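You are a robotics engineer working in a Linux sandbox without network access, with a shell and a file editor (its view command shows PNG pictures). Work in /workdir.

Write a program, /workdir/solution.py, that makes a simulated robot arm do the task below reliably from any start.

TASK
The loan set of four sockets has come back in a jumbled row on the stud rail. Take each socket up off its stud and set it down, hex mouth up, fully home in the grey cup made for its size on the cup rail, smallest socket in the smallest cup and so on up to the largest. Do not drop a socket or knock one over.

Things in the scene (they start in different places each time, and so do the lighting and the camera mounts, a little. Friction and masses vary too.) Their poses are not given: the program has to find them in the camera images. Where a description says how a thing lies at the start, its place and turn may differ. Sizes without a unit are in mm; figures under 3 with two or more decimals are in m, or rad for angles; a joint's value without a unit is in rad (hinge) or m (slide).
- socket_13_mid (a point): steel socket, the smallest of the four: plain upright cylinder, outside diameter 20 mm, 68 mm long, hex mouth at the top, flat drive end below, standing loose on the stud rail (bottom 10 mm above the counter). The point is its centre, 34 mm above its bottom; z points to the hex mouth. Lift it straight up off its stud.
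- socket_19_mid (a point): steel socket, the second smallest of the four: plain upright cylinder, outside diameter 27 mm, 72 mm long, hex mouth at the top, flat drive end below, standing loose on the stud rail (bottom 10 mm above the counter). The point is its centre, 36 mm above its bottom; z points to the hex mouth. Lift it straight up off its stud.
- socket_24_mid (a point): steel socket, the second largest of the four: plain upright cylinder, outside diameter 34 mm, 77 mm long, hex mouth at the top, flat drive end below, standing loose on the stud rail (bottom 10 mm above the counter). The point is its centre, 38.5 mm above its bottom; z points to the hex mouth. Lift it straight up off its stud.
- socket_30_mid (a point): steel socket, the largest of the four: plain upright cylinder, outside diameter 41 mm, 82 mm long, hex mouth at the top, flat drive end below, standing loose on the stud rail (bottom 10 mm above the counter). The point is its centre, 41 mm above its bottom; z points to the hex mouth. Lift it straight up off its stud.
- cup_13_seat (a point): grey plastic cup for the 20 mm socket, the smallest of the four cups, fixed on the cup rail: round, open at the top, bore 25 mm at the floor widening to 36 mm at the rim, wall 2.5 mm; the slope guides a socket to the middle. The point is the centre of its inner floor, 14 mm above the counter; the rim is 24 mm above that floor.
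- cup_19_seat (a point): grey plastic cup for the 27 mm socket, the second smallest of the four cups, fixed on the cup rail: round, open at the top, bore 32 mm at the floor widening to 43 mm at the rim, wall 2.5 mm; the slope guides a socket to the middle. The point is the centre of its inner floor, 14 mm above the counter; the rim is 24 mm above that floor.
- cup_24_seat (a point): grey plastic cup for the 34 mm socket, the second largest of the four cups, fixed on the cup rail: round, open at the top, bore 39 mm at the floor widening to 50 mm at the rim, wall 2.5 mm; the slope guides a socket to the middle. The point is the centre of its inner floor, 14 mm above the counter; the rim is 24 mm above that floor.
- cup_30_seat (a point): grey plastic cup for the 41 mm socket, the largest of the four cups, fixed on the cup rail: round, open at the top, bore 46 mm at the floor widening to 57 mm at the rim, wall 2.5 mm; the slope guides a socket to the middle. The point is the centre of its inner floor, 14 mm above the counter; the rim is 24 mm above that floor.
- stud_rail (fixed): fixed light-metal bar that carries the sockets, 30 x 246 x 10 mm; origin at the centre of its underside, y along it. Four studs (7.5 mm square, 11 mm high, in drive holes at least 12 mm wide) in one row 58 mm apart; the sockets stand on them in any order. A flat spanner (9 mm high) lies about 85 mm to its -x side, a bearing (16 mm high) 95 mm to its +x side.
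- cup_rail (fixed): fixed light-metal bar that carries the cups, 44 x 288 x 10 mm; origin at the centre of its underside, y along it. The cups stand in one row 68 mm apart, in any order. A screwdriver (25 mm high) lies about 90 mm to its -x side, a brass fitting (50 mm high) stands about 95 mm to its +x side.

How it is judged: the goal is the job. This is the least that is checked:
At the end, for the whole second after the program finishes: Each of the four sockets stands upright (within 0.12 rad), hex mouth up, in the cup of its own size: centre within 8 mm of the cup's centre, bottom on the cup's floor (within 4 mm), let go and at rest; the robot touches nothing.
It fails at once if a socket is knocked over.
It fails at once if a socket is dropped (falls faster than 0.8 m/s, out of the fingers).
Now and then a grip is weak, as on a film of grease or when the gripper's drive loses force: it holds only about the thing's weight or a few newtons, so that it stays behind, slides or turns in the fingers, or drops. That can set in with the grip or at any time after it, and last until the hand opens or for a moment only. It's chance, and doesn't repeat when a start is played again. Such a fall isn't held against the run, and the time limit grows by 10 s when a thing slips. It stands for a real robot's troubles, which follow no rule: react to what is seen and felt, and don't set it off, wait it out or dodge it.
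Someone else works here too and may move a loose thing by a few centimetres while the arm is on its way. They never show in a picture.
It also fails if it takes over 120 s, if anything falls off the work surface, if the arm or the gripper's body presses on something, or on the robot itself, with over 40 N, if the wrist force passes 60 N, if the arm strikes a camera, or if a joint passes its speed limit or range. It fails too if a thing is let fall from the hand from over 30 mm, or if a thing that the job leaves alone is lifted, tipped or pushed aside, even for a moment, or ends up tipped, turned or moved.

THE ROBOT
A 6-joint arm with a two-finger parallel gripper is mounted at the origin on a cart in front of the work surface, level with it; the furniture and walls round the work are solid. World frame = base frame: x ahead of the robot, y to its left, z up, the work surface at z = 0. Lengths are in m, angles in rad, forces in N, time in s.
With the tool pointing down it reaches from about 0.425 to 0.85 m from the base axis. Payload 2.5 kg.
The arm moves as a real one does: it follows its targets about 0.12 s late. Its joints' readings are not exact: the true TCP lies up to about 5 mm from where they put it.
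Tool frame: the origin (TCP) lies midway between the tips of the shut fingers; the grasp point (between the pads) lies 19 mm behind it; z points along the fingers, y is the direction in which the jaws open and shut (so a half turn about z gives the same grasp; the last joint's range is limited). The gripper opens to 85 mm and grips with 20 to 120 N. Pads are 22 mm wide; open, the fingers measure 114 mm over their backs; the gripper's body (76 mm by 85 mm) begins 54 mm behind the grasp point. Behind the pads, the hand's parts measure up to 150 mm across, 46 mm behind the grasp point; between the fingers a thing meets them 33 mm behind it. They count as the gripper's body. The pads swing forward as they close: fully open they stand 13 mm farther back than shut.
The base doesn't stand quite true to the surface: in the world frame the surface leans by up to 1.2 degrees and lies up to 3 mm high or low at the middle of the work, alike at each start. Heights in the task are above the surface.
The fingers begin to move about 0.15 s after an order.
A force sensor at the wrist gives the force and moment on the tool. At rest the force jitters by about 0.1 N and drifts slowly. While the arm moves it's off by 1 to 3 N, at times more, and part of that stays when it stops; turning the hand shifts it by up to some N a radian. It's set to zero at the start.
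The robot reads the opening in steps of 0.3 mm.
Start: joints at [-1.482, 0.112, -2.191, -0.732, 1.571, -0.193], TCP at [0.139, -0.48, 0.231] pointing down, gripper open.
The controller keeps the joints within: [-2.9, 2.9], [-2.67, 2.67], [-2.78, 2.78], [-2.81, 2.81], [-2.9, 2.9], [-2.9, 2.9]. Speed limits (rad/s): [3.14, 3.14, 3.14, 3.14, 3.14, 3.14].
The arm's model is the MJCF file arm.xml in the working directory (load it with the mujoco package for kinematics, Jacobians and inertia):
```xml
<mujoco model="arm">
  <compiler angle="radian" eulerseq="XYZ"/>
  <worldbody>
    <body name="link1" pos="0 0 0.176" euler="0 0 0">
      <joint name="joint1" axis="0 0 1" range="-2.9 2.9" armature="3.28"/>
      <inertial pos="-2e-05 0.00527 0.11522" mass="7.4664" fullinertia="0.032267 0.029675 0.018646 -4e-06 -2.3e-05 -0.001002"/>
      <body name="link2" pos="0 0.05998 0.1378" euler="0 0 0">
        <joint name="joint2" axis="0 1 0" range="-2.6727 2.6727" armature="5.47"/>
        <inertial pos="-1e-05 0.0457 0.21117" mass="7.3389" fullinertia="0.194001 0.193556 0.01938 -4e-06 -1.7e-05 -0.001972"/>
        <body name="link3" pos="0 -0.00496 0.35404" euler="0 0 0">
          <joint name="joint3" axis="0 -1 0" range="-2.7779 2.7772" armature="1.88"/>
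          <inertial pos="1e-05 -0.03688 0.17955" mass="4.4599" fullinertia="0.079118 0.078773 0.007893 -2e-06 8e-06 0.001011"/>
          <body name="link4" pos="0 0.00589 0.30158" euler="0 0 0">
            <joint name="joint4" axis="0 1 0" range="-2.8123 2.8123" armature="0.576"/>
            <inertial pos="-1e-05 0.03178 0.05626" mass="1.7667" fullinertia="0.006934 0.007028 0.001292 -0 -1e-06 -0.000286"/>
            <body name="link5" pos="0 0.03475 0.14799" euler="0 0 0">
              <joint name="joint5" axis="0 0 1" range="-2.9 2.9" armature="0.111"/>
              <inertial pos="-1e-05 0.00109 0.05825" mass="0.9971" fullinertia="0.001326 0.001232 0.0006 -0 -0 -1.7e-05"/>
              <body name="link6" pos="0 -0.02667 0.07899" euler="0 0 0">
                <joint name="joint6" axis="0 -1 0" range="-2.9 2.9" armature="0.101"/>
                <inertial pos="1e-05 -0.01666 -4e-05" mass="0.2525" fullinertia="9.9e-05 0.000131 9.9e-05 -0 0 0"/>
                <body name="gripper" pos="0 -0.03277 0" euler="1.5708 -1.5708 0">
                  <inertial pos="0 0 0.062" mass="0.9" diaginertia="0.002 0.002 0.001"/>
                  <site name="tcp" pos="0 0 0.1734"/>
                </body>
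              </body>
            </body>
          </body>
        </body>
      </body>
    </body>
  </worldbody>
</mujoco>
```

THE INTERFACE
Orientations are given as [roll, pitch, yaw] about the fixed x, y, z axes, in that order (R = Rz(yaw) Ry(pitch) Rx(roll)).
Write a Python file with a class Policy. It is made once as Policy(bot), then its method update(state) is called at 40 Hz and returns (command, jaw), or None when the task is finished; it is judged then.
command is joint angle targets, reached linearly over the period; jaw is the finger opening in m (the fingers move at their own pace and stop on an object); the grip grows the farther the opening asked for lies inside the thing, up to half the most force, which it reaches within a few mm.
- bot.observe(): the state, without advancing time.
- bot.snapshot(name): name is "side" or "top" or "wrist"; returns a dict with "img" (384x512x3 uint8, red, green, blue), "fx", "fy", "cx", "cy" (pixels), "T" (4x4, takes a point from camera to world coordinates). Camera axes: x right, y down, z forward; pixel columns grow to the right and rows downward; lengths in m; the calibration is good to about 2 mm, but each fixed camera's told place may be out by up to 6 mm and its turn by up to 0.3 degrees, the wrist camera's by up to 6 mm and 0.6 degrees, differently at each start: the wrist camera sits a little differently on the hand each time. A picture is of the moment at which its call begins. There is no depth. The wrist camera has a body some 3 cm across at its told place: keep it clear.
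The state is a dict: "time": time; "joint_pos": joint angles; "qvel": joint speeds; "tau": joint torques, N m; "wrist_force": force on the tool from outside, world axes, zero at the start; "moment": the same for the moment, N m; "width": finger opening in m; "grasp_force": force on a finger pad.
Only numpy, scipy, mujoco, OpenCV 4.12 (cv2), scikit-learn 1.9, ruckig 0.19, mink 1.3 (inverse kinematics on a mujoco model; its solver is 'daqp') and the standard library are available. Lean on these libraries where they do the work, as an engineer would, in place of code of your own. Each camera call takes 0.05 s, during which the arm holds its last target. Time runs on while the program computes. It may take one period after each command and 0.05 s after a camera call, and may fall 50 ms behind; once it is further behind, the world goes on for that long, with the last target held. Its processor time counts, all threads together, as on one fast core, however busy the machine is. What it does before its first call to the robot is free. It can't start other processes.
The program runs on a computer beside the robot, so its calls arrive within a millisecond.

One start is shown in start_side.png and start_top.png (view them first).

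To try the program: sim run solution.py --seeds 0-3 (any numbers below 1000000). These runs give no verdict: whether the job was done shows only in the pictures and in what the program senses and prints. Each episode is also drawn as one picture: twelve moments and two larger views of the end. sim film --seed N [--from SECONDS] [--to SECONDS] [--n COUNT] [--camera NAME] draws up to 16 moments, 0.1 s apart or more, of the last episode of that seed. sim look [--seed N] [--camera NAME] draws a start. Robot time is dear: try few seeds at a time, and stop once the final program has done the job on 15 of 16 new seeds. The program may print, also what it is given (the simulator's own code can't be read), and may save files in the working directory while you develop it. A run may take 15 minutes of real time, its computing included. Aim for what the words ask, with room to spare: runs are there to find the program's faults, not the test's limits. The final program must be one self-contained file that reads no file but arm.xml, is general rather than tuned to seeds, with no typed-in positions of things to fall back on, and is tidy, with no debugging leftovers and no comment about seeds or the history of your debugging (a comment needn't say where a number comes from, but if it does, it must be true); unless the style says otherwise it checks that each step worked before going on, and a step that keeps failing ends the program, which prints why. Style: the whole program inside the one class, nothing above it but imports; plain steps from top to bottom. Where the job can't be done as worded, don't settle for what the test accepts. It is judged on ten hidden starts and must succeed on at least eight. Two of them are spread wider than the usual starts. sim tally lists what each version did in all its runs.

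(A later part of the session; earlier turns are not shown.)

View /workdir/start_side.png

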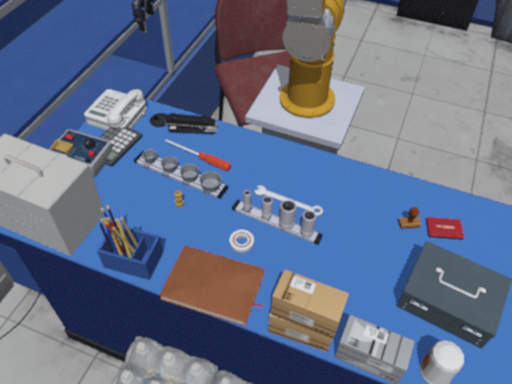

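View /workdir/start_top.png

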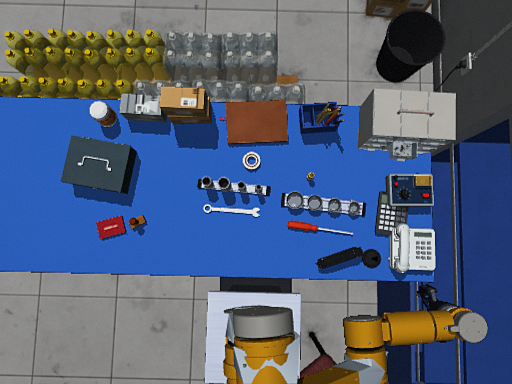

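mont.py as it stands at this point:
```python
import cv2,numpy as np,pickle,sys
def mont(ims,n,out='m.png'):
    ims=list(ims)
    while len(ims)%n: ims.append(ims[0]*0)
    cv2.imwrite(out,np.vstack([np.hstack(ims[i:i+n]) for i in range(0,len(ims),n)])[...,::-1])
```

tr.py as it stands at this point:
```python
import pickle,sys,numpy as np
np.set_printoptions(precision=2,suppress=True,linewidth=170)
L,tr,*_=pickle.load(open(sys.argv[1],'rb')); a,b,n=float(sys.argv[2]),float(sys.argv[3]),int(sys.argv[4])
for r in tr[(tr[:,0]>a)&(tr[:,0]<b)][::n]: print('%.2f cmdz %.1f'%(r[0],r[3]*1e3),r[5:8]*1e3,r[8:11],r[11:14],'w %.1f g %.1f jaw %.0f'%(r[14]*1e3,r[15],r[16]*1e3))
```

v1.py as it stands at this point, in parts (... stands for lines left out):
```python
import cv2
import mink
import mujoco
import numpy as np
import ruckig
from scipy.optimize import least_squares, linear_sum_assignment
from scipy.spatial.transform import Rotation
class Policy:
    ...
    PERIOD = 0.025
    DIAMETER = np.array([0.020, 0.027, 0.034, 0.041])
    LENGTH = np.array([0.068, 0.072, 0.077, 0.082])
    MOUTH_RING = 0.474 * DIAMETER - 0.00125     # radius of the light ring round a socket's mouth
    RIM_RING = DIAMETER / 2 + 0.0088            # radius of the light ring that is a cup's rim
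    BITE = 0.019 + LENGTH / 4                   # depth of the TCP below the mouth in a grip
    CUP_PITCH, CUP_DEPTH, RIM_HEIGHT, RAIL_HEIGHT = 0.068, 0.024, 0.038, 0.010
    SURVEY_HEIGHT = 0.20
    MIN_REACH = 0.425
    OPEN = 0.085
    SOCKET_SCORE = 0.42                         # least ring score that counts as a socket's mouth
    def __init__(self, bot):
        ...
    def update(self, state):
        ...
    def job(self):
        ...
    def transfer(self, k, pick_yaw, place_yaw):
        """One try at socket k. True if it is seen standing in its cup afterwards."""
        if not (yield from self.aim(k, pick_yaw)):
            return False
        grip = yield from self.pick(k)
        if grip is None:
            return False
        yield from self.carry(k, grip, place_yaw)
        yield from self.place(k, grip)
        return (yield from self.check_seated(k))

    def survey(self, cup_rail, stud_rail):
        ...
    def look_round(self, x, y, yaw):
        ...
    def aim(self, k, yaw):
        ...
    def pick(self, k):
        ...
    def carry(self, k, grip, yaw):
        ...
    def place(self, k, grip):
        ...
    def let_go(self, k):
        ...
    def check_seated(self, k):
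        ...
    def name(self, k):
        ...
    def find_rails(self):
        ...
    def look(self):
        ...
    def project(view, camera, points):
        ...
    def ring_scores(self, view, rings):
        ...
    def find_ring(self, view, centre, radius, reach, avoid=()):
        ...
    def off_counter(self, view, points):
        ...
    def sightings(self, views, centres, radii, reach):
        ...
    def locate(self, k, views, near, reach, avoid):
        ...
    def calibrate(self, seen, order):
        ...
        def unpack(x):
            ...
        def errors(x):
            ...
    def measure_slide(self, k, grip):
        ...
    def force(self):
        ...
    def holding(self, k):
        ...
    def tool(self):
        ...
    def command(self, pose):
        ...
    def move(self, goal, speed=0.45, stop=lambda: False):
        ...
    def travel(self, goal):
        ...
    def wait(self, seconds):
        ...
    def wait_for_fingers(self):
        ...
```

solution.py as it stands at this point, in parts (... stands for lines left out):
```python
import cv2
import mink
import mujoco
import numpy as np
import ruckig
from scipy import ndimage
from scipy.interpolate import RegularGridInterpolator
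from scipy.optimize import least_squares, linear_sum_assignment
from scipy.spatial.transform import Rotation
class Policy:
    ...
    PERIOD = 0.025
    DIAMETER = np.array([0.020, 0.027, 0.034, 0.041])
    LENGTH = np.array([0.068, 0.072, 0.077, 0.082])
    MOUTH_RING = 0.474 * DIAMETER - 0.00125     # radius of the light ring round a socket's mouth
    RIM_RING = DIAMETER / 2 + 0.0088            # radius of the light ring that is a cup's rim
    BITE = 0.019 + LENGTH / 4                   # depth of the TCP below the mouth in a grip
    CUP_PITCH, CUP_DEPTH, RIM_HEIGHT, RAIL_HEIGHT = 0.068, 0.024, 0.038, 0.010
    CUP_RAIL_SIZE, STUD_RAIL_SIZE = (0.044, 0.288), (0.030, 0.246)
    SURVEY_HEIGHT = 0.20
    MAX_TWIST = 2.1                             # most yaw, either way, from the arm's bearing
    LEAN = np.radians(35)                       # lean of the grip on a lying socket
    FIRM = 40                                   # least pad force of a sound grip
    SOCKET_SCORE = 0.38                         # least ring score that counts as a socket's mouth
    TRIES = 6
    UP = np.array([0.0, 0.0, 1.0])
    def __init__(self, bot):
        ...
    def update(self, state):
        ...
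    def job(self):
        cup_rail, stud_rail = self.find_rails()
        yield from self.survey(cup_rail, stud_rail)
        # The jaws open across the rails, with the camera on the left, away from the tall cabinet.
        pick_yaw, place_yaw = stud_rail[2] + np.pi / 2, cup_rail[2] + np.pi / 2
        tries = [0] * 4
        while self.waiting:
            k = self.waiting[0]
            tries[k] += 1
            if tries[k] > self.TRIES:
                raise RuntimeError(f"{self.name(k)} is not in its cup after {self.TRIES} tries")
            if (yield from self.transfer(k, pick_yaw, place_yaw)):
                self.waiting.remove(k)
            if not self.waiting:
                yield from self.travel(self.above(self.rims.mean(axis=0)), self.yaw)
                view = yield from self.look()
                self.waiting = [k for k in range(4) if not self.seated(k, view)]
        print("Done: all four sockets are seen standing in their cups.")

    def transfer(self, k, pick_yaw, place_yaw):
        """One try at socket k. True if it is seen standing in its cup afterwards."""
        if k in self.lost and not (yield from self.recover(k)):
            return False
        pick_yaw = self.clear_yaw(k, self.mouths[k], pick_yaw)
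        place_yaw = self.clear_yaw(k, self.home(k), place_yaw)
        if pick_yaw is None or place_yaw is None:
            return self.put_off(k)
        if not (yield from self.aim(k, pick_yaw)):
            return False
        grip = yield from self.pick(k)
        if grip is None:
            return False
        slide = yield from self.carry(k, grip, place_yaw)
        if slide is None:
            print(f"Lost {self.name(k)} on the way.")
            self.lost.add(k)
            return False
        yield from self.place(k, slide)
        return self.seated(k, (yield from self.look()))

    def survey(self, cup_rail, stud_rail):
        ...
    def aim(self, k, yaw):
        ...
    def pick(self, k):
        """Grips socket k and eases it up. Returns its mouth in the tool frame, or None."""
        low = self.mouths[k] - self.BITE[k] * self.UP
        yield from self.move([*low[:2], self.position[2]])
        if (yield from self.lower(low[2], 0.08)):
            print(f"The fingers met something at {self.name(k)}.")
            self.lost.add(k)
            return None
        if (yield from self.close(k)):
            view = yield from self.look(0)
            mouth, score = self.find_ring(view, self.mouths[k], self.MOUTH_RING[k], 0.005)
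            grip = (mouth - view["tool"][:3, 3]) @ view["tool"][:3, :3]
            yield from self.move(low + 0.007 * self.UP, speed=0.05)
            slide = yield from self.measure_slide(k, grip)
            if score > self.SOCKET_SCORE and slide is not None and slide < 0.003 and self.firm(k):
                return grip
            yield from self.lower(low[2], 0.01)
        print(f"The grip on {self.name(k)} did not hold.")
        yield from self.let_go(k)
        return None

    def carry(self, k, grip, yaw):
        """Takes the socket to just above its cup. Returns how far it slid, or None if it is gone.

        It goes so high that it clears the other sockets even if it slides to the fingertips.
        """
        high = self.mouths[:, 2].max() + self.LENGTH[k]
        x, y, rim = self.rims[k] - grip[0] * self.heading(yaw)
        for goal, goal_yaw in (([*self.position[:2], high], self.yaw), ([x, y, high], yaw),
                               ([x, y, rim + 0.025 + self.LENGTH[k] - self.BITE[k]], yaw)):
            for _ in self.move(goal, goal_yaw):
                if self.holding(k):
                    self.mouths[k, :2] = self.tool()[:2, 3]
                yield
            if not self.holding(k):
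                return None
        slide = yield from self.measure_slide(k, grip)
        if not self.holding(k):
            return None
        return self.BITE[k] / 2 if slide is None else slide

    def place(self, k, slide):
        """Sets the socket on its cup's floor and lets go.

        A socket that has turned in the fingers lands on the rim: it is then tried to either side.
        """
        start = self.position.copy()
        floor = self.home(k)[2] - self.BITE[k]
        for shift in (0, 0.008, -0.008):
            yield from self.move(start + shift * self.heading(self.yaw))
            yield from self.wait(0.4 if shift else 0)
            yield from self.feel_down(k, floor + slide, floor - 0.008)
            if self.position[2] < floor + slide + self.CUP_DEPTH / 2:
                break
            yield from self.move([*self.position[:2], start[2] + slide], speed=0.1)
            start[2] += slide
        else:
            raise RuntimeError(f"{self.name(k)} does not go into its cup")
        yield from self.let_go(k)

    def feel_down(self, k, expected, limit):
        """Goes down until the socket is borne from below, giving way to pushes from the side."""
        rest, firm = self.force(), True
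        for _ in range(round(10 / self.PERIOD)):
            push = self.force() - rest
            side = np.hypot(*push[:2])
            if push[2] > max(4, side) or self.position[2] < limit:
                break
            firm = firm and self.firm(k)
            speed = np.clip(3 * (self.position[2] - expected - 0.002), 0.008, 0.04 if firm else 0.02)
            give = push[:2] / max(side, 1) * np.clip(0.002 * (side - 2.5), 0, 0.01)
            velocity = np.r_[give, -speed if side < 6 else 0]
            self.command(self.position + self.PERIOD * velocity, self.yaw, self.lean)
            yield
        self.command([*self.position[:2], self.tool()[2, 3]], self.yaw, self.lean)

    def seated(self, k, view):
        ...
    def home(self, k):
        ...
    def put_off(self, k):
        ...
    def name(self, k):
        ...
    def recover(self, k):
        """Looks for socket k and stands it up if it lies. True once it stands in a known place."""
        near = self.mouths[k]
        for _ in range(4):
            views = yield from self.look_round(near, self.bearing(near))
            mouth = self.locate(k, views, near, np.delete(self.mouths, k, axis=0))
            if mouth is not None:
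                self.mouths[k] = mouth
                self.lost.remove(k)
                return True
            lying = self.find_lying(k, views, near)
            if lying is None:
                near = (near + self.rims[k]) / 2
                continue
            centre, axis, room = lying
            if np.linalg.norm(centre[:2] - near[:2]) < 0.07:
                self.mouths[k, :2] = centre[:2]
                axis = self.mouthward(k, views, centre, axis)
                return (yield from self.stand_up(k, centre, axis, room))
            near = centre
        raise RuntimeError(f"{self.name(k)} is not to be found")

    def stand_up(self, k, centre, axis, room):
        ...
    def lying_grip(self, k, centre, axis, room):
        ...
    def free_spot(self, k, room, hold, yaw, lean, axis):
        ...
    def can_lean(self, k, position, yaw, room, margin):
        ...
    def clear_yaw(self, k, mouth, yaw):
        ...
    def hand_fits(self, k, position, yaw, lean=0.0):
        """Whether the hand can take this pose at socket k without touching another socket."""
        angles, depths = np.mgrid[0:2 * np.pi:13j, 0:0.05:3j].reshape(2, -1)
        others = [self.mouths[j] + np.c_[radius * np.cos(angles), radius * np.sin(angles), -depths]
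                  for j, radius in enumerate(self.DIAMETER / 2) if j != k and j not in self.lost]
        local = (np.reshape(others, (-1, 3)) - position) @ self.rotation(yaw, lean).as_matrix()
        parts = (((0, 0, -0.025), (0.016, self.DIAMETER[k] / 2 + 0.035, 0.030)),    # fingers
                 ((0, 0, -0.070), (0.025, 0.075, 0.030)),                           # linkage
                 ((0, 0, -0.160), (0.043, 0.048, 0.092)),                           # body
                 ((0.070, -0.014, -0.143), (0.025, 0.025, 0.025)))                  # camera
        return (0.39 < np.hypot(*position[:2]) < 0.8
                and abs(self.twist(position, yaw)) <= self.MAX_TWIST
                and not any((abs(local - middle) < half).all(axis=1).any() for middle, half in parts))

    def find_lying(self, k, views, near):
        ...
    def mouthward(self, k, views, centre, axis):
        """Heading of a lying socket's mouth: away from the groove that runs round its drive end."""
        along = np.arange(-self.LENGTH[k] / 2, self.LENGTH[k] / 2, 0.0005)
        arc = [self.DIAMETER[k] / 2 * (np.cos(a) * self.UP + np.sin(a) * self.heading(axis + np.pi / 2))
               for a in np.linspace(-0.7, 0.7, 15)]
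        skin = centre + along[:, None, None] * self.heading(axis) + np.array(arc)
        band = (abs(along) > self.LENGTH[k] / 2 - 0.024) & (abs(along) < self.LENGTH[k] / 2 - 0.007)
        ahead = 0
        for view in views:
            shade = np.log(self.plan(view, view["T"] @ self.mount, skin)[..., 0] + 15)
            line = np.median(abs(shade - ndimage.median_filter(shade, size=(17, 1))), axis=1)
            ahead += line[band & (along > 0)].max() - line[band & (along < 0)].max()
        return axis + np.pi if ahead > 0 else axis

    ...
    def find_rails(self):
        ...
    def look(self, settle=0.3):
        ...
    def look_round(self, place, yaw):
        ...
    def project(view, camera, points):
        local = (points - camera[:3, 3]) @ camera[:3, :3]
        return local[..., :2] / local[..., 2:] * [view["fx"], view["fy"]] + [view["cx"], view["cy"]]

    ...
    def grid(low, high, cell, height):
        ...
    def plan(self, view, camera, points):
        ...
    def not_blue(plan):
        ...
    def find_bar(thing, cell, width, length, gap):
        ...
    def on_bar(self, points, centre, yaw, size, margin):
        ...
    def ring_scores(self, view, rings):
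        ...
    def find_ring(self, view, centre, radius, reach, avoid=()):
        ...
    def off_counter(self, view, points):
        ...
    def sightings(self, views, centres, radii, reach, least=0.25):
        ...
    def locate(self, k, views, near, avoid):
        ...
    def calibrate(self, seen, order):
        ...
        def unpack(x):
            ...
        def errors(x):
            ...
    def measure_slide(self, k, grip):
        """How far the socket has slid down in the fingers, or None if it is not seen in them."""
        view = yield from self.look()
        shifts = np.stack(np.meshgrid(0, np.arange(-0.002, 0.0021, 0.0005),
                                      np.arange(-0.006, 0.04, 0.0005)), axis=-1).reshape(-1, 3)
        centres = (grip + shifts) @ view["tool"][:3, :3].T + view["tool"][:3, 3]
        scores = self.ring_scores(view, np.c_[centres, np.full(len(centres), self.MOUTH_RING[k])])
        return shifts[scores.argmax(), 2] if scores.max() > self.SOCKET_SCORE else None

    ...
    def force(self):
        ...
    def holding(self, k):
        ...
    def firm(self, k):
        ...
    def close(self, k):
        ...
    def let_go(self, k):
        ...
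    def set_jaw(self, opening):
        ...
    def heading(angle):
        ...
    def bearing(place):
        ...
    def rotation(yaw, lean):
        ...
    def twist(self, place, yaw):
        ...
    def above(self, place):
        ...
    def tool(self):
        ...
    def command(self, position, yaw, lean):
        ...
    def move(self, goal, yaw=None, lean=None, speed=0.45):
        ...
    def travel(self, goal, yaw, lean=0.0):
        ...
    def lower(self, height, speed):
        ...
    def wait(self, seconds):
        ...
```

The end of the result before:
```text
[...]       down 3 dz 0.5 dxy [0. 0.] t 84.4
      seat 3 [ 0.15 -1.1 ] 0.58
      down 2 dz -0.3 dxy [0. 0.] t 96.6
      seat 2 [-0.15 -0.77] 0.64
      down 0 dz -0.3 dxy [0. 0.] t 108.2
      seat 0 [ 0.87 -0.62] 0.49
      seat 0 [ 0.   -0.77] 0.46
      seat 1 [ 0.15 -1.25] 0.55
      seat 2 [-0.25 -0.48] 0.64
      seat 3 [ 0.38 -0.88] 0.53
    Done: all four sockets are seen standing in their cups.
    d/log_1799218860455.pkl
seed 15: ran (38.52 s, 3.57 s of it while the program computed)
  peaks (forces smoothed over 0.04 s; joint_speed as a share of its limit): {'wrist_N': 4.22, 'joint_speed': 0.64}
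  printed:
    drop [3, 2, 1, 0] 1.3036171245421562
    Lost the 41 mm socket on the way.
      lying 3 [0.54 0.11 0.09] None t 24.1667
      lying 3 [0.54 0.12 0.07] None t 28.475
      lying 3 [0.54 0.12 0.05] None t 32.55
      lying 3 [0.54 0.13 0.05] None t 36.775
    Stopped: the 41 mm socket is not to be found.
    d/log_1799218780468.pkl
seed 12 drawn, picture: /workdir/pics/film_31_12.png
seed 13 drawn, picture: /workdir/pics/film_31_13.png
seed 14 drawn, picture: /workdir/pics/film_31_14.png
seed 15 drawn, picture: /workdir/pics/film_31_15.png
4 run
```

```bash
cd /workdir; cat > ly2.py <<'E'
from solution import *
import pickle,glob,sys
from mont import mont
np.set_printoptions(precision=2,suppress=True,linewidth=170)
class B:
    def observe(s): return dict(joint_pos=[-1.482, 0.112, -2.191, -0.732, 1.571, -0.193])
p=Policy(B())
for f in sorted(glob.glob('d/log_*')):
    X=pickle.load(open(f,'rb'))
    if len(X)<6 or not X[5]: continue
    p.mount,p.rims=X[2:4]; print(f)
    for k,views,near,m in X[5][:3]:
        p.mouths=m; r=p.find_lying(k,views,near)
        if r: print('  ',k,r[0]*1e3,'dist %.2f'%np.hypot(*(r[0]-near)[:2]),[round(p.mouthward(k,v,r[0],r[1])%(2*np.pi),2) for v in ([views[0]],[views[1]],[views[2]],views)])
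C=pickle.load(open('d/log_1799218780468.pkl','rb'))[5]
L=pickle.load(open('d/log_1799218860455.pkl','rb'))[0]
mont([c['img'] for c in C[0][1]+L[-3:]],3)
E
python ly2.py
```

View /workdir/m.png

```text
d/log_1799218126249.pkl
   2 [518.7   55.94  14.61] dist 0.09 [np.float64(1.2), np.float64(1.2), np.float64(1.2), np.float64(1.2)]
   2 [518.7   55.94  14.61] dist 0.00 [np.float64(1.26), np.float64(1.26), np.float64(1.26), np.float64(1.26)]
   2 [518.7   55.94  14.61] dist 0.00 [np.float64(1.26), np.float64(1.26), np.float64(1.26), np.float64(1.26)]
d/log_1799218176567.pkl
   0 [637.75  85.02   9.72] dist 0.17 [np.float64(1.26), np.float64(1.26), np.float64(1.26), np.float64(1.26)]
   0 [635.75  85.02   9.72] dist 0.00 [np.float64(1.26), np.float64(1.26), np.float64(1.26), np.float64(1.26)]
d/log_1799218470102.pkl
d/log_1799218506060.pkl
   3 [ 586.96 -105.58   24.29] dist 0.10 [np.float64(0.1), np.float64(0.1), np.float64(0.1), np.float64(0.1)]
   3 [ 584.96 -105.58   24.29] dist 0.00 [np.float64(0.1), np.float64(0.1), np.float64(0.1), np.float64(0.1)]
   3 [ 583.09 -106.49   24.29] dist 0.04 [np.float64(6.13), np.float64(6.13), np.float64(6.13), np.float64(6.13)]
d/log_1799218509284.pkl
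   1 [629.87 -54.94  13.77] dist 0.14 [np.float64(1.94), np.float64(1.94), np.float64(1.94), np.float64(1.94)]
   1 [627.87 -52.94  13.77] dist 0.00 [np.float64(1.94), np.float64(1.94), np.float64(1.94), np.float64(1.94)]
   1 [607.04 -52.82  13.77] dist 0.04 [np.float64(5.18), np.float64(5.18), np.float64(5.18), np.float64(5.18)]
d/log_1799218527667.pkl
   2 [622.64  13.94  14.7 ] dist 0.11 [np.float64(1.62), np.float64(1.62), np.float64(1.62), np.float64(1.62)]
   2 [622.64  15.94  14.7 ] dist 0.00 [np.float64(1.62), np.float64(1.62), np.float64(1.62), np.float64(1.62)]
   2 [602.66  27.29  14.7 ] dist 0.04 [np.float64(1.05), np.float64(1.05), np.float64(1.05), np.float64(1.05)]
d/log_1799218780468.pkl
d/log_1799218860455.pkl
   1 [625.23  10.72  13.81] dist 0.10 [np.float64(0.05), np.float64(0.05), np.float64(0.05), np.float64(0.05)]
   1 [625.23  10.72  13.81] dist 0.00 [np.float64(0.05), np.float64(0.05), np.float64(0.05), np.float64(0.05)]
   1 [605.48  21.55  13.81] dist 0.03 [np.float64(1.05), np.float64(1.05), np.float64(1.05), np.float64(1.05)]
d/log_1799218865787.pkl
   2 [625.72  39.87  19.26] dist 0.09 [np.float64(0.63), np.float64(0.63), np.float64(0.63), np.float64(0.63)]
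   2 [625.72  39.87  19.26] dist 0.00 [np.float64(0.68), np.float64(0.68), np.float64(0.68), np.float64(0.68)]
   2 [605.28  18.82  19.26] dist 0.04 [np.float64(0.99), np.float64(0.99), np.float64(0.99), np.float64(0.99)]
d/log_1799218872574.pkl
   1 [639.86  -4.05  15.23] dist 0.12 [np.float64(5.45), np.float64(5.45), np.float64(5.45), np.float64(5.45)]
   1 [637.86  -4.05  15.23] dist 0.00 [np.float64(5.45), np.float64(5.45), np.float64(5.45), np.float64(5.45)]
   1 [614.46 -24.31  15.23] dist 0.04 [np.float64(5.24), np.float64(5.24), np.float64(5.24), np.float64(5.24)]
```

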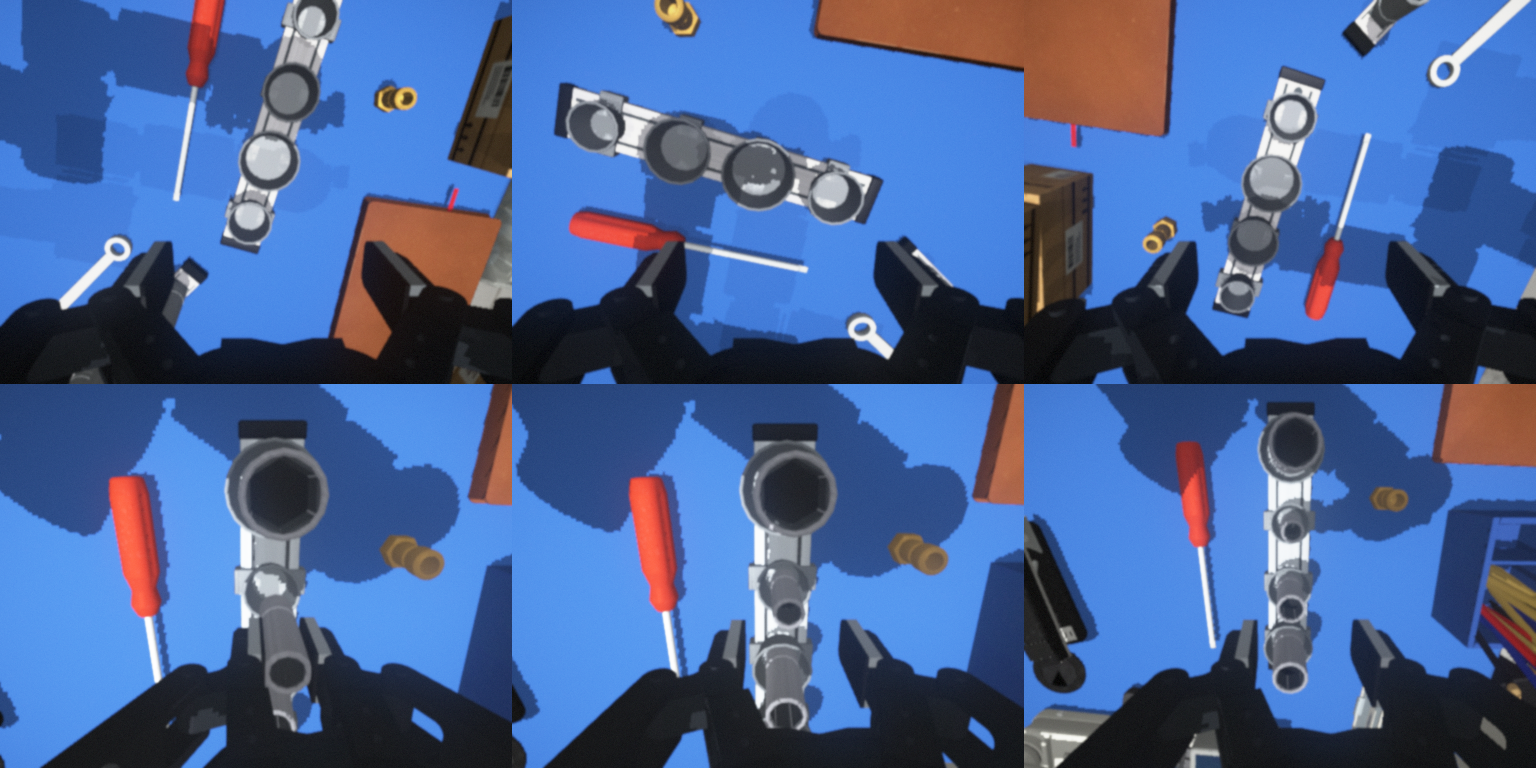

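```bash
cd /workdir; cat > fp.py <<'E'
from solution import *
import pickle,glob
np.set_printoptions(precision=2,suppress=True,linewidth=170)
class B:
    def observe(s): return dict(joint_pos=[-1.482, 0.112, -2.191, -0.732, 1.571, -0.193])
p=Policy(B()); R=[]
for f in sorted(glob.glob('d/log_*')):
    X=pickle.load(open(f,'rb')); p.mount,p.rims=X[2:4]
    for v in X[0][1:4]:
        v['log']=np.log(np.ascontiguousarray(cv2.GaussianBlur(v['img'].astype(np.float32),(0,0),.6)[...,::2])+15)
        r=[p.find_ring(v,p.home(k),p.MOUTH_RING[k],.01) for k in range(4)]
        R.append([s*(np.linalg.norm(m-p.home(k))<.006) for k,(m,s) in enumerate(r)])
print(np.sort(R,0)[-8:],len(R))
E
python fp.py
```

View /workdir/pics/film_31_15.png

```text
[[0.   0.   0.24 0.  ]
 [0.   0.   0.24 0.  ]
 [0.27 0.   0.25 0.  ]
 [0.28 0.   0.26 0.  ]
 [0.3  0.   0.27 0.17]
 [0.3  0.   0.27 0.27]
 [0.32 0.25 0.27 0.28]
 [0.32 0.31 0.28 0.3 ]] 69
```

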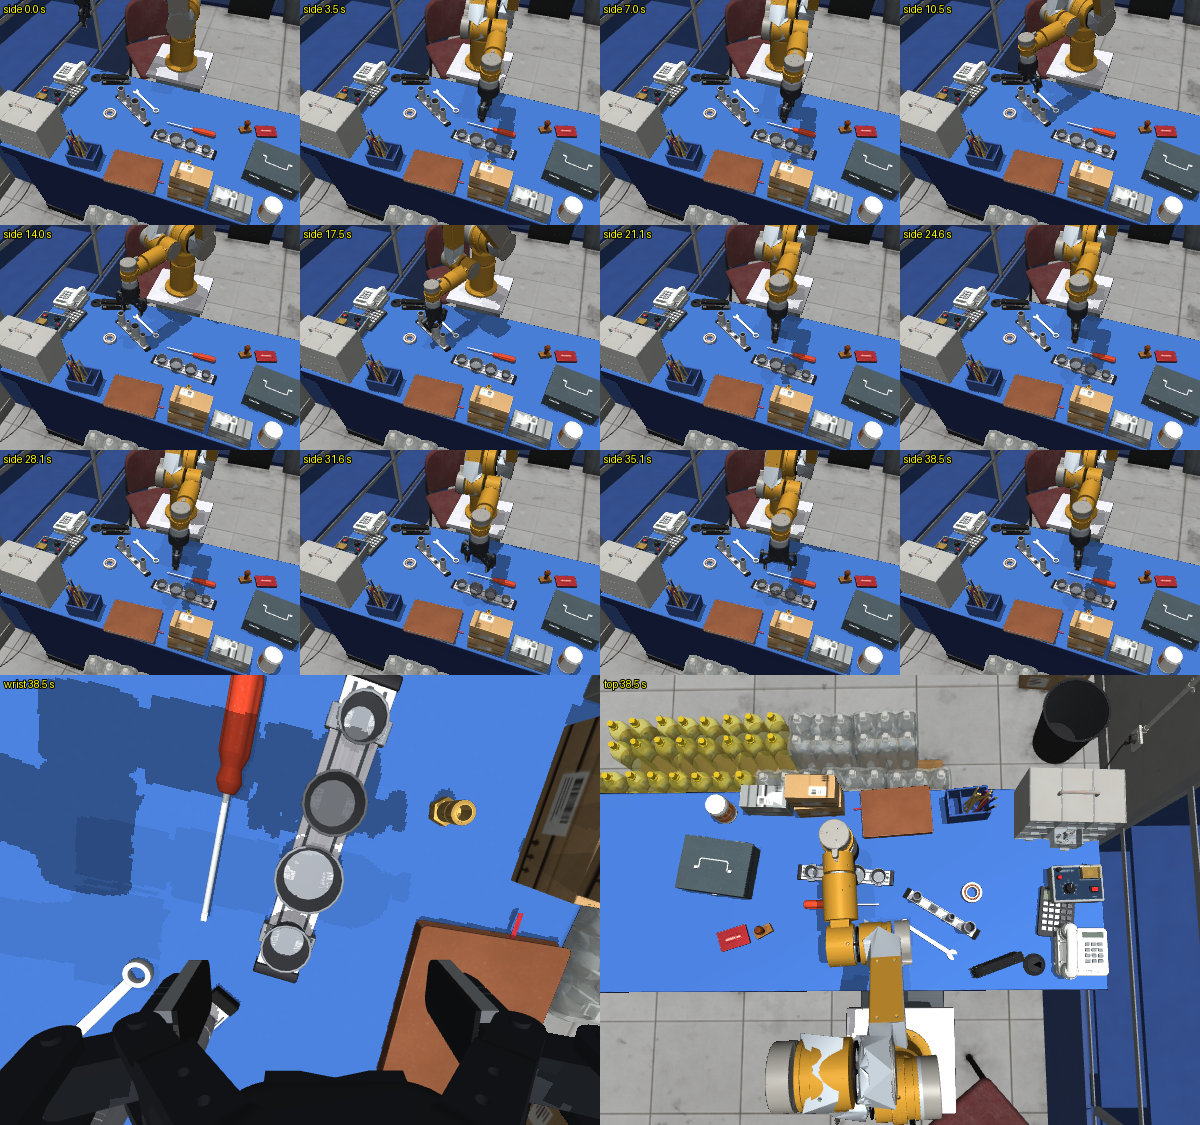

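```bash
cd /workdir; python tr.py d/log_1799218780468.pkl 17.6 20.6 5;  sim film --seed 15 --from 18.2 --to 21.2 --n 12 --camera wrist; ls -t pics | head -2
```

```text
17.62 cmdz 60.2 [ 442.05 -103.3    58.31] [-2.08 -1.77 -1.43] [ 0.04 -0.06  0.07] w 39.8 g 61.9 jaw 31
17.74 cmdz 60.2 [ 442.31 -103.44   60.31] [-1.83 -1.86 -2.2 ] [ 0.04 -0.05  0.06] w 39.8 g 61.9 jaw 31
17.87 cmdz 60.2 [ 441.96 -103.32   60.05] [-2.17 -1.56 -2.23] [ 0.05 -0.05  0.06] w 39.8 g 61.9 jaw 31
18.04 cmdz 64.1 [ 441.98 -103.33   60.09] [-1.9  -1.7  -1.95] [ 0.04 -0.08  0.06] w 39.8 g 61.9 jaw 31
18.17 cmdz 87.5 [ 440.72 -102.86   62.89] [-2.04 -2.11 -3.77] [ 0.06 -0.05  0.06] w 39.8 g 61.9 jaw 31
18.29 cmdz 127.0 [ 439.91 -102.48   82.68] [-1.92 -1.26 -4.19] [ 0.03 -0.09  0.06] w 39.8 g 61.9 jaw 31
18.42 cmdz 161.2 [ 440.26 -102.54  119.95] [-1.49 -2.43 -3.14] [ 0.04 -0.05  0.06] w 39.8 g 61.9 jaw 31
18.54 cmdz 174.1 [ 442.08 -103.22  156.82] [-1.55 -2.12 -0.82] [ 0.03 -0.07  0.06] w 39.8 g 61.8 jaw 31
18.67 cmdz 174.7 [ 441.8  -103.14  173.29] [-1.75 -1.85 -0.57] [ 0.04 -0.05  0.06] w 39.8 g 61.8 jaw 31
18.79 cmdz 174.7 [ 440.92 -102.59  173.77] [-3.11 -2.23 -2.75] [0.   0.04 0.07] w 39.8 g 61.9 jaw 31
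18.92 cmdz 174.7 [450.91 -97.99 174.3 ] [-4.14 -3.02 -2.35] [-0.09  0.01  0.07] w 39.8 g 61.9 jaw 31
19.04 cmdz 174.7 [469.66 -78.88 174.08] [-2.22 -4.25 -2.57] [-0.1  -0.04  0.06] w 39.8 g 61.8 jaw 31
19.17 cmdz 174.7 [489.6  -43.05 173.71] [-1.08 -3.4  -1.89] [ 0.   -0.08  0.06] w 39.8 g 61.8 jaw 31
19.29 cmdz 174.7 [506.87   0.73 173.46] [-2.07 -2.51 -2.07] [ 0.03 -0.08  0.07] w 39.8 g 61.8 jaw 42
19.42 cmdz 174.7 [520.28  47.54 173.45] [-1.13 -2.36  0.12] [ 0.08 -0.06  0.08] w 41.9 g 0.0 jaw 42
19.54 cmdz 174.7 [530.49  90.56 173.71] [-1.5  -0.58 -0.16] [ 0.15 -0.04  0.08] w 41.9 g 0.0 jaw 31
19.67 cmdz 174.7 [539.86 118.05 173.39] [-1.2  -0.99  0.84] [ 0.18 -0.07  0.08] w 36.0 g 0.0 jaw 31
19.79 cmdz 176.7 [544.44 126.35 173.32] [-1.66 -2.1   0.12] [ 0.1  -0.06  0.08] w 31.1 g 0.0 jaw 85
19.92 cmdz 190.0 [544.17 126.47 174.14] [-1.82 -2.52 -1.09] [ 0.05 -0.04  0.08] w 37.0 g 0.0 jaw 85
20.04 cmdz 199.6 [544.94 126.6  186.55] [-1.64 -2.97  0.32] [ 0.05 -0.05  0.08] w 55.3 g 0.0 jaw 85
20.17 cmdz 200.0 [546.49 126.75 198.77] [-1.58 -2.65  1.5 ] [ 0.06 -0.05  0.09] w 73.2 g 0.0 jaw 85
20.29 cmdz 200.0 [545.41 126.65 199.47] [-1.55 -1.99 -0.37] [ 0.07 -0.03  0.07] w 85.1 g 0.0 jaw 85
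20.42 cmdz 200.0 [543.55 124.45 199.41] [-1.1  -2.23 -0.16] [ 0.06 -0.03  0.07] w 85.1 g 0.0 jaw 85
20.54 cmdz 200.0 [541.11 120.99 199.02] [-1.85 -2.35  0.29] [ 0.06 -0.03  0.08] w 85.1 g 0.0 jaw 85
picture: /workdir/pics/part_2_15.png
part_2_15.png
film_31_15.png
```

```bash
cd /workdir; sim film --seed 15 --from 19.2 --to 21.4 --n 12 --camera top
```

View /workdir/pics/part_3_15.png

```text
picture: /workdir/pics/part_3_15.png
```

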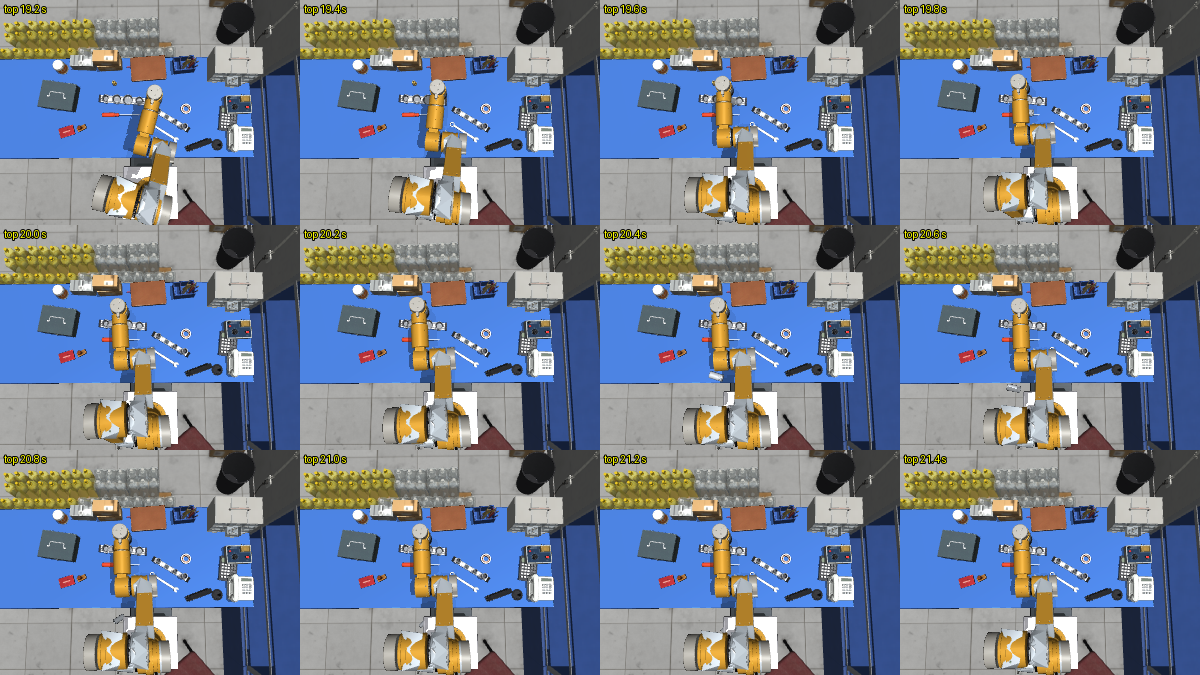

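```bash
cd /workdir; python - <<'E'
s=open('solution.py').read()
def rep(a,b):
    global s
    assert s.count(a)==1,a
    s=s.replace(a,b)
def between(a,b,new):
    global s
    i=s.index(a); j=s.index(b,i); s=s[:i]+new+s[j:]
rep("self.above(self.rims.mean(axis=0)), self.yaw)","self.above(cup_rail), cup_rail[2])")
rep("""        if k in self.lost and not (yield from self.recover(k)):
            return False
""","""        if k in self.lost:
            if not (yield from self.recover(k)):
                return False
            if np.linalg.norm(self.mouths[k] - self.home(k)) < 0.005:
                return True
""")
rep("""        slide = yield from self.carry(k, grip, place_yaw)
        if slide is None:
""","""        if not (yield from self.carry(k, grip, place_yaw)):
""")
rep("yield from self.place(k, slide)","yield from self.place(k, grip)")
rep("""            if score > self.SOCKET_SCORE and slide is not None and slide < 0.003 and self.firm(k):""",
"""            if score > self.SOCKET_SCORE and slide < 0.003 and self.firm(k):""")
between("    def carry(","    def feel_down(",'''    def carry(self, k, grip, yaw):
        """Takes the socket to just above its cup. False if it is lost on the way.

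        It goes so high that the socket clears everything even if it slides to the fingertips.
        """
        high = self.mouths[:, 2].max() + self.LENGTH[k]
        x, y, rim = self.rims[k] - grip[0] * self.heading(yaw)
        for goal, goal_yaw in (([*self.position[:2], high], self.yaw),
                               ([x, y, high], yaw),
                               ([x, y, rim + self.LENGTH[k]], yaw)):
            for _ in self.move(goal, goal_yaw):
                if self.holding(k):
                    self.mouths[k, :2] = self.tool()[:2, 3]
                yield
            if not self.holding(k):
                return False
        return True

    def place(self, k, grip):
        """Sets the socket on its cup's floor and lets go.

        A socket that has turned in the fingers lands on the rim: it is then tried to either side.
        """
        start, floor = self.position.copy(), self.home(k)[2] - self.BITE[k]
        for shift in (0, 0.008, -0.008):
            yield from self.move([*self.position[:2], start[2]], speed=0.1)
            yield from self.move(start + shift * self.heading(self.yaw))
            slide = yield from self.measure_slide(k, grip)
            yield from self.feel_down(k, floor + slide, floor - 0.008)
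            if self.position[2] > floor + slide + self.CUP_DEPTH / 2:
                slide = yield from self.measure_slide(k, grip)
            if self.position[2] < floor + slide + self.CUP_DEPTH / 2 or not self.holding(k):
                yield from self.let_go(k)
                return
        raise RuntimeError(f"{self.name(k)} does not go into its cup")

''')
rep("""            if push[2] > max(4, side) or self.position[2] < limit:
                break
            firm = firm and self.firm(k)
            speed = np.clip(3 * (self.position[2] - expected - 0.002), 0.008, 0.04 if firm else 0.02)
""","""            if push[2] > max(4, side) or self.position[2] < limit or not self.holding(k):
                break
            fastest = fastest if self.firm(k) else 0.02
            speed = np.clip(3 * (self.position[2] - expected - 0.002), 0.008, fastest)
""")
rep("rest, firm = self.force(), True","rest, fastest = self.force(), 0.045")
rep('''        """How far the socket has slid down in the fingers, or None if it is not seen in them."""''',
'''        """How far the socket has slid down in the fingers; half the bite if it cannot be seen."""''')
rep("self.SOCKET_SCORE else None","self.SOCKET_SCORE else self.BITE[k] / 2")
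rep("""        near = self.mouths[k]
        for _ in range(4):
""","""        cups, studs = (rail[0] for rail in self.rails)
        places = [self.mouths[k], (cups + studs) / 2, cups, studs]
        for _ in range(4):
            near = places.pop(0)
""")
rep("""                near = (near + self.rims[k]) / 2
""","")
rep("near[:2]) < 0.07:","near[:2]) < 0.13:")
rep("            near = centre\n","            places.insert(0, centre)\n")
rep("0.39 < np.hypot","0.375 < np.hypot")
rep("""                and not any((abs(local - middle) < half).all(axis=1).any() for middle, half in parts))""",
"""                and not any((abs(local - middle) < half).all(axis=1).any()
                            for middle, half in parts))""")
rep("""        arc = [self.DIAMETER[k] / 2 * (np.cos(a) * self.UP + np.sin(a) * self.heading(axis + np.pi / 2))
               for a in np.linspace(-0.7, 0.7, 15)]
        skin = centre + along[:, None, None] * self.heading(axis) + np.array(arc)
""","""        angles = np.linspace(-0.7, 0.7, 15)[:, None]
        arc = np.cos(angles) * self.UP + np.sin(angles) * self.heading(axis + np.pi / 2)
        skin = centre + along[:, None, None] * self.heading(axis) + self.DIAMETER[k] / 2 * arc
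""")
rep("""        return local[..., :2] / local[..., 2:] * [view["fx"], view["fy"]] + [view["cx"], view["cy"]]""",
"""        slopes = local[..., :2] / local[..., 2:]
        return slopes * [view["fx"], view["fy"]] + [view["cx"], view["cy"]]""")
open('solution.py','w').write(s)
E
awk 'length>100{print FILENAME": "FNR}' solution.py; wc -l solution.py; sed -n 1,330p solution.py
```

```text
696 solution.py
import cv2
import mink
import mujoco
import numpy as np
import ruckig
from scipy import ndimage
from scipy.interpolate import RegularGridInterpolator
from scipy.optimize import least_squares, linear_sum_assignment
from scipy.spatial.transform import Rotation


class Policy:
    """Moves four sockets from the stud rail into their cups.

    Each step is a generator that yields once per control period. Sockets and cups are numbered
    0 to 3 from the smallest. The hand's yaw is the heading of its camera side; its lean is its
    tilt from the vertical towards that side.
    """

    PERIOD = 0.025
    DIAMETER = np.array([0.020, 0.027, 0.034, 0.041])
    LENGTH = np.array([0.068, 0.072, 0.077, 0.082])
    MOUTH_RING = 0.474 * DIAMETER - 0.00125     # radius of the light ring round a socket's mouth
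    RIM_RING = DIAMETER / 2 + 0.0088            # radius of the light ring that is a cup's rim
    BITE = 0.019 + LENGTH / 4                   # depth of the TCP below the mouth in a grip
    CUP_PITCH, CUP_DEPTH, RIM_HEIGHT, RAIL_HEIGHT = 0.068, 0.024, 0.038, 0.010
    CUP_RAIL_SIZE, STUD_RAIL_SIZE = (0.044, 0.288), (0.030, 0.246)
    SURVEY_HEIGHT = 0.20
    MAX_TWIST = 2.1                             # most yaw, either way, from the arm's bearing
    LEAN = np.radians(35)                       # lean of the grip on a lying socket
    FIRM = 40                                   # least pad force of a sound grip
    SOCKET_SCORE = 0.38                         # least ring score that counts as a socket's mouth
    TRIES = 6
    UP = np.array([0.0, 0.0, 1.0])

    def __init__(self, bot):
        self.bot = bot
        self.model = mujoco.MjModel.from_xml_path("arm.xml")
        self.data = mujoco.MjData(self.model)
        self.arm = mink.Configuration(self.model)
        self.task = mink.FrameTask("tcp", "site", position_cost=1.0, orientation_cost=0.5)
        self.limits = [mink.ConfigurationLimit(self.model),
                       mink.VelocityLimit(self.model, {f"joint{i}": 2.6 for i in range(1, 7)})]
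        self.state = bot.observe()
        self.arm.update(np.array(self.state["joint_pos"]))
        tool = self.tool()
        self.position, self.yaw, self.lean = tool[:3, 3], np.arctan2(tool[1, 0], tool[0, 0]), 0.0
        self.jaw = 0.085
        self.mount = np.eye(4)                  # correction to the wrist camera's told pose
        self.rims = np.zeros((4, 3))            # centres of the cups' rims
        self.mouths = np.zeros((4, 3))          # centres of the sockets' mouths, as last seen
        self.rails = []                         # centre, yaw and size of each rail, as surveyed
        self.lost = set()                       # sockets that have to be looked for
        self.waiting = [3, 2, 1, 0]             # sockets still to be done, in turn
        self.steps = self.job()

    def update(self, state):
        self.state = state
        try:
            next(self.steps)
        except StopIteration:
            return None
        except RuntimeError as reason:
            print(f"Stopped: {reason}.")
            return None
        return self.arm.q.copy(), self.jaw

    # ---------------------------------------------------------------- the job

    def job(self):
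        cup_rail, stud_rail = self.find_rails()
        yield from self.survey(cup_rail, stud_rail)
        # The jaws open across the rails, with the camera on the left, away from the tall cabinet.
        pick_yaw, place_yaw = stud_rail[2] + np.pi / 2, cup_rail[2] + np.pi / 2
        tries = [0] * 4
        while self.waiting:
            k = self.waiting[0]
            tries[k] += 1
            if tries[k] > self.TRIES:
                raise RuntimeError(f"{self.name(k)} is not in its cup after {self.TRIES} tries")
            if (yield from self.transfer(k, pick_yaw, place_yaw)):
                self.waiting.remove(k)
            if not self.waiting:
                yield from self.travel(self.above(cup_rail), cup_rail[2])
                view = yield from self.look()
                self.waiting = [k for k in range(4) if not self.seated(k, view)]
        print("Done: all four sockets are seen standing in their cups.")

    def transfer(self, k, pick_yaw, place_yaw):
        """One try at socket k. True if it is seen standing in its cup afterwards."""
        if k in self.lost:
            if not (yield from self.recover(k)):
                return False
            if np.linalg.norm(self.mouths[k] - self.home(k)) < 0.005:
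                return True
        pick_yaw = self.clear_yaw(k, self.mouths[k], pick_yaw)
        place_yaw = self.clear_yaw(k, self.home(k), place_yaw)
        if pick_yaw is None or place_yaw is None:
            return self.put_off(k)
        if not (yield from self.aim(k, pick_yaw)):
            return False
        grip = yield from self.pick(k)
        if grip is None:
            return False
        if not (yield from self.carry(k, grip, place_yaw)):
            print(f"Lost {self.name(k)} on the way.")
            self.lost.add(k)
            return False
        yield from self.place(k, grip)
        return self.seated(k, (yield from self.look()))

    def survey(self, cup_rail, stud_rail):
        """Measures the cups and the sockets, and with them the wrist camera's mount."""
        cup_views = yield from self.look_round(cup_rail, cup_rail[2])
        along = self.CUP_PITCH * self.heading(cup_rail[2] + np.pi / 2)
        slots = np.r_[cup_rail[:2], self.RIM_HEIGHT] + np.outer(np.arange(4) - 1.5, along)
        scores = [[sum(self.find_ring(view, slot, radius, 0.024)[1] for view in cup_views)
                   for radius in self.RIM_RING] for slot in slots]
        order = linear_sum_assignment(scores, maximize=True)[1]
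        self.rims[order] = slots
        self.calibrate(self.sightings(cup_views, self.rims, self.RIM_RING, 0.024), order)

        stud_views = yield from self.look_round(stud_rail, stud_rail[2])
        for k in (3, 2, 1, 0):
            mouth = self.locate(k, stud_views, stud_rail, self.mouths[k + 1:])
            if mouth is None:
                raise RuntimeError(f"{self.name(k)} is not to be seen at the stud rail")
            self.mouths[k] = mouth
        seen = self.sightings(cup_views, self.rims, self.RIM_RING, 0.003)
        seen += [(view, 4 + k, pixel) for view, k, pixel
                 in self.sightings(stud_views, self.mouths, self.MOUTH_RING, 0.003)]
        self.calibrate(seen, order)
        for row, size in ((self.rims, self.CUP_RAIL_SIZE), (self.mouths, self.STUD_RAIL_SIZE)):
            across = np.linalg.svd((row - row.mean(axis=0))[:, :2])[2][1]
            self.rails.append((row.mean(axis=0), self.bearing(across), size))

    def aim(self, k, yaw):
        """Hovers over socket k and measures its mouth afresh. True if it is still there."""
        mouth = self.mouths[k]
        self.jaw = self.DIAMETER[k] + 0.034
        yield from self.travel(mouth + 0.025 * self.UP, yaw)
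        found, score = self.find_ring((yield from self.look()), mouth, self.MOUTH_RING[k], 0.010)
        if score < self.SOCKET_SCORE or np.linalg.norm(found - mouth) > 0.007:
            print(f"Did not see {self.name(k)} where it was.")
            self.lost.add(k)
            return False
        self.mouths[k] = found
        return True

    def pick(self, k):
        """Grips socket k and eases it up. Returns its mouth in the tool frame, or None."""
        low = self.mouths[k] - self.BITE[k] * self.UP
        yield from self.move([*low[:2], self.position[2]])
        if (yield from self.lower(low[2], 0.08)):
            print(f"The fingers met something at {self.name(k)}.")
            self.lost.add(k)
            return None
        if (yield from self.close(k)):
            view = yield from self.look(0)
            mouth, score = self.find_ring(view, self.mouths[k], self.MOUTH_RING[k], 0.005)
            grip = (mouth - view["tool"][:3, 3]) @ view["tool"][:3, :3]
            yield from self.move(low + 0.007 * self.UP, speed=0.05)
            slide = yield from self.measure_slide(k, grip)
            if score > self.SOCKET_SCORE and slide < 0.003 and self.firm(k):
                return grip
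            yield from self.lower(low[2], 0.01)
        print(f"The grip on {self.name(k)} did not hold.")
        yield from self.let_go(k)
        return None

    def carry(self, k, grip, yaw):
        """Takes the socket to just above its cup. False if it is lost on the way.

        It goes so high that the socket clears everything even if it slides to the fingertips.
        """
        high = self.mouths[:, 2].max() + self.LENGTH[k]
        x, y, rim = self.rims[k] - grip[0] * self.heading(yaw)
        for goal, goal_yaw in (([*self.position[:2], high], self.yaw),
                               ([x, y, high], yaw),
                               ([x, y, rim + self.LENGTH[k]], yaw)):
            for _ in self.move(goal, goal_yaw):
                if self.holding(k):
                    self.mouths[k, :2] = self.tool()[:2, 3]
                yield
            if not self.holding(k):
                return False
        return True

    def place(self, k, grip):
        """Sets the socket on its cup's floor and lets go.

        A socket that has turned in the fingers lands on the rim: it is then tried to either side.
        """
        start, floor = self.position.copy(), self.home(k)[2] - self.BITE[k]
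        for shift in (0, 0.008, -0.008):
            yield from self.move([*self.position[:2], start[2]], speed=0.1)
            yield from self.move(start + shift * self.heading(self.yaw))
            slide = yield from self.measure_slide(k, grip)
            yield from self.feel_down(k, floor + slide, floor - 0.008)
            if self.position[2] > floor + slide + self.CUP_DEPTH / 2:
                slide = yield from self.measure_slide(k, grip)
            if self.position[2] < floor + slide + self.CUP_DEPTH / 2 or not self.holding(k):
                yield from self.let_go(k)
                return
        raise RuntimeError(f"{self.name(k)} does not go into its cup")

    def feel_down(self, k, expected, limit):
        """Goes down until the socket is borne from below, giving way to pushes from the side."""
        rest, fastest = self.force(), 0.045
        for _ in range(round(10 / self.PERIOD)):
            push = self.force() - rest
            side = np.hypot(*push[:2])
            if push[2] > max(4, side) or self.position[2] < limit or not self.holding(k):
                break
            fastest = fastest if self.firm(k) else 0.02
            speed = np.clip(3 * (self.position[2] - expected - 0.002), 0.008, fastest)
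            give = push[:2] / max(side, 1) * np.clip(0.002 * (side - 2.5), 0, 0.01)
            velocity = np.r_[give, -speed if side < 6 else 0]
            self.command(self.position + self.PERIOD * velocity, self.yaw, self.lean)
            yield
        self.command([*self.position[:2], self.tool()[2, 3]], self.yaw, self.lean)

    def seated(self, k, view):
        """Whether the view shows the mouth of socket k where it belongs."""
        self.mouths[k] = self.home(k)
        mouth, score = self.find_ring(view, self.home(k), self.MOUTH_RING[k], 0.010)
        if score > self.SOCKET_SCORE and np.linalg.norm(mouth - self.home(k)) < 0.006:
            return True
        print(f"Did not see {self.name(k)} home in its cup.")
        self.lost.add(k)
        return False

    def home(self, k):
        """Where the mouth of socket k is when it stands in its cup."""
        return self.rims[k] + (self.LENGTH[k] - self.CUP_DEPTH) * self.UP

    def put_off(self, k):
        print(f"No room for the hand at {self.name(k)}: the others go first.")
        self.waiting.append(self.waiting.pop(0))
        return False

    def name(self, k):
        return f"the {1000 * self.DIAMETER[k]:.0f} mm socket"

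    # ---------------------------------------------------------------- a socket that went astray

    def recover(self, k):
        """Looks for socket k and stands it up if it lies. True once it stands in a known place."""
        cups, studs = (rail[0] for rail in self.rails)
        places = [self.mouths[k], (cups + studs) / 2, cups, studs]
        for _ in range(4):
            near = places.pop(0)
            views = yield from self.look_round(near, self.bearing(near))
            mouth = self.locate(k, views, near, np.delete(self.mouths, k, axis=0))
            if mouth is not None:
                self.mouths[k] = mouth
                self.lost.remove(k)
                return True
            lying = self.find_lying(k, views, near)
            if lying is None:
                continue
            centre, axis, room = lying
            if np.linalg.norm(centre[:2] - near[:2]) < 0.13:
                self.mouths[k, :2] = centre[:2]
                axis = self.mouthward(k, views, centre, axis)
                return (yield from self.stand_up(k, centre, axis, room))
            places.insert(0, centre)
        raise RuntimeError(f"{self.name(k)} is not to be found")

    def stand_up(self, k, centre, axis, room):
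        """Grips a lying socket with the hand leaning and sets it upright on a free spot.

        Where the hand cannot lean, it only lays the socket on that spot, ready for the next try.
        """
        grip = self.lying_grip(k, centre, axis, room)
        spot = grip and self.free_spot(k, room, *grip, axis)
        if not spot:
            return self.put_off(k)
        (hold, yaw, lean), (place, place_yaw, place_lean) = grip, spot
        print(f"Found {self.name(k)} lying: {'standing it up' if lean else 'laying it clear'}.")
        ground = centre[2] - self.DIAMETER[k] / 2
        self.jaw = self.DIAMETER[k] + 0.014
        yield from self.travel(self.above(hold), yaw, lean)
        yield from self.move([*hold[:2], ground + 0.105])
        yield from self.wait(0.3)
        if not (yield from self.lower(hold[2] + 0.016, 0.08)):
            yield from self.lower(ground - 0.008, 0.02)
        yield from self.move(self.position + 0.003 * self.UP)
        if (yield from self.close(k)):
            tool = self.tool()
            mouth = (centre + self.LENGTH[k] / 2 * self.heading(axis) - tool[:3, 3]) @ tool[:3, :3]
            down = place[2] if lean else tool[2, 3]
            yield from self.travel(self.above(place), place_yaw, place_lean)
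            yield from self.move([*place[:2], down + 0.02])
            yield from self.wait(0.3)
            yield from self.feel_down(k, down, ground)
            if self.holding(k):
                self.mouths[k] = (self.tool() @ np.r_[mouth, 1])[:3]
                if lean:
                    self.lost.remove(k)
        yield from self.let_go(k)
        yield from self.move(self.above(self.position))
        return k not in self.lost

    def lying_grip(self, k, centre, axis, room):
        """The best (position, yaw, lean) from which to grip a lying socket, or None."""
        base = centre + (0.008 - self.DIAMETER[k] / 2) * self.UP
        finger = (self.DIAMETER[k] / 2 + 0.013) * self.heading(axis + np.pi / 2)
        grips = [(base + 0.2 * self.LENGTH[k] * self.heading(axis), axis, self.LEAN)]
        if not self.can_lean(k, *grips[0][:2], room, 0.01):
            grips = []
        grips += [(base + share * self.LENGTH[k] * self.heading(axis), yaw, 0.0)
                  for share in (0, 0.18, -0.18, 0.35, -0.35) for yaw in (axis, axis + np.pi)]
        return max((grip for grip in grips if self.hand_fits(k, *grip)), default=None,
                   key=lambda grip: min(0.012, room(grip[0] + finger), room(grip[0] - finger)))

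    def free_spot(self, k, room, hold, yaw, lean, axis):
        """(position, yaw, lean) at which to put a socket down on bare counter nearby, or None."""
        spots = self.grid(hold - 0.2, hold + 0.2, 0.01, hold[2]).reshape(-1, 3)
        reach = np.hypot(spots[:, 0], spots[:, 1])
        spots = spots[(room(spots) > 0.035) & (reach > 0.45) & (reach < 0.62)]
        merit = np.minimum(room(spots), 0.06) - 0.05 * np.linalg.norm(spots - hold, axis=1)
        for spot in spots[np.argsort(-merit)]:
            bearing = self.bearing(spot)
            if lean:    # The hand swings over sideways, which keeps the wrist off the counter.
                upright = spot + (0.7 * self.LENGTH[k] - 0.008) * self.UP
                poses = [(upright, bearing - np.copysign(1.7, bearing), lean - np.pi / 2)]
            else:
                poses = [(spot, bearing + twist, 0.0) for twist in (0, 1, -1, 2, -2)
                         if self.can_lean(k, spot, bearing + twist + axis - yaw, room, 0.025)]
```

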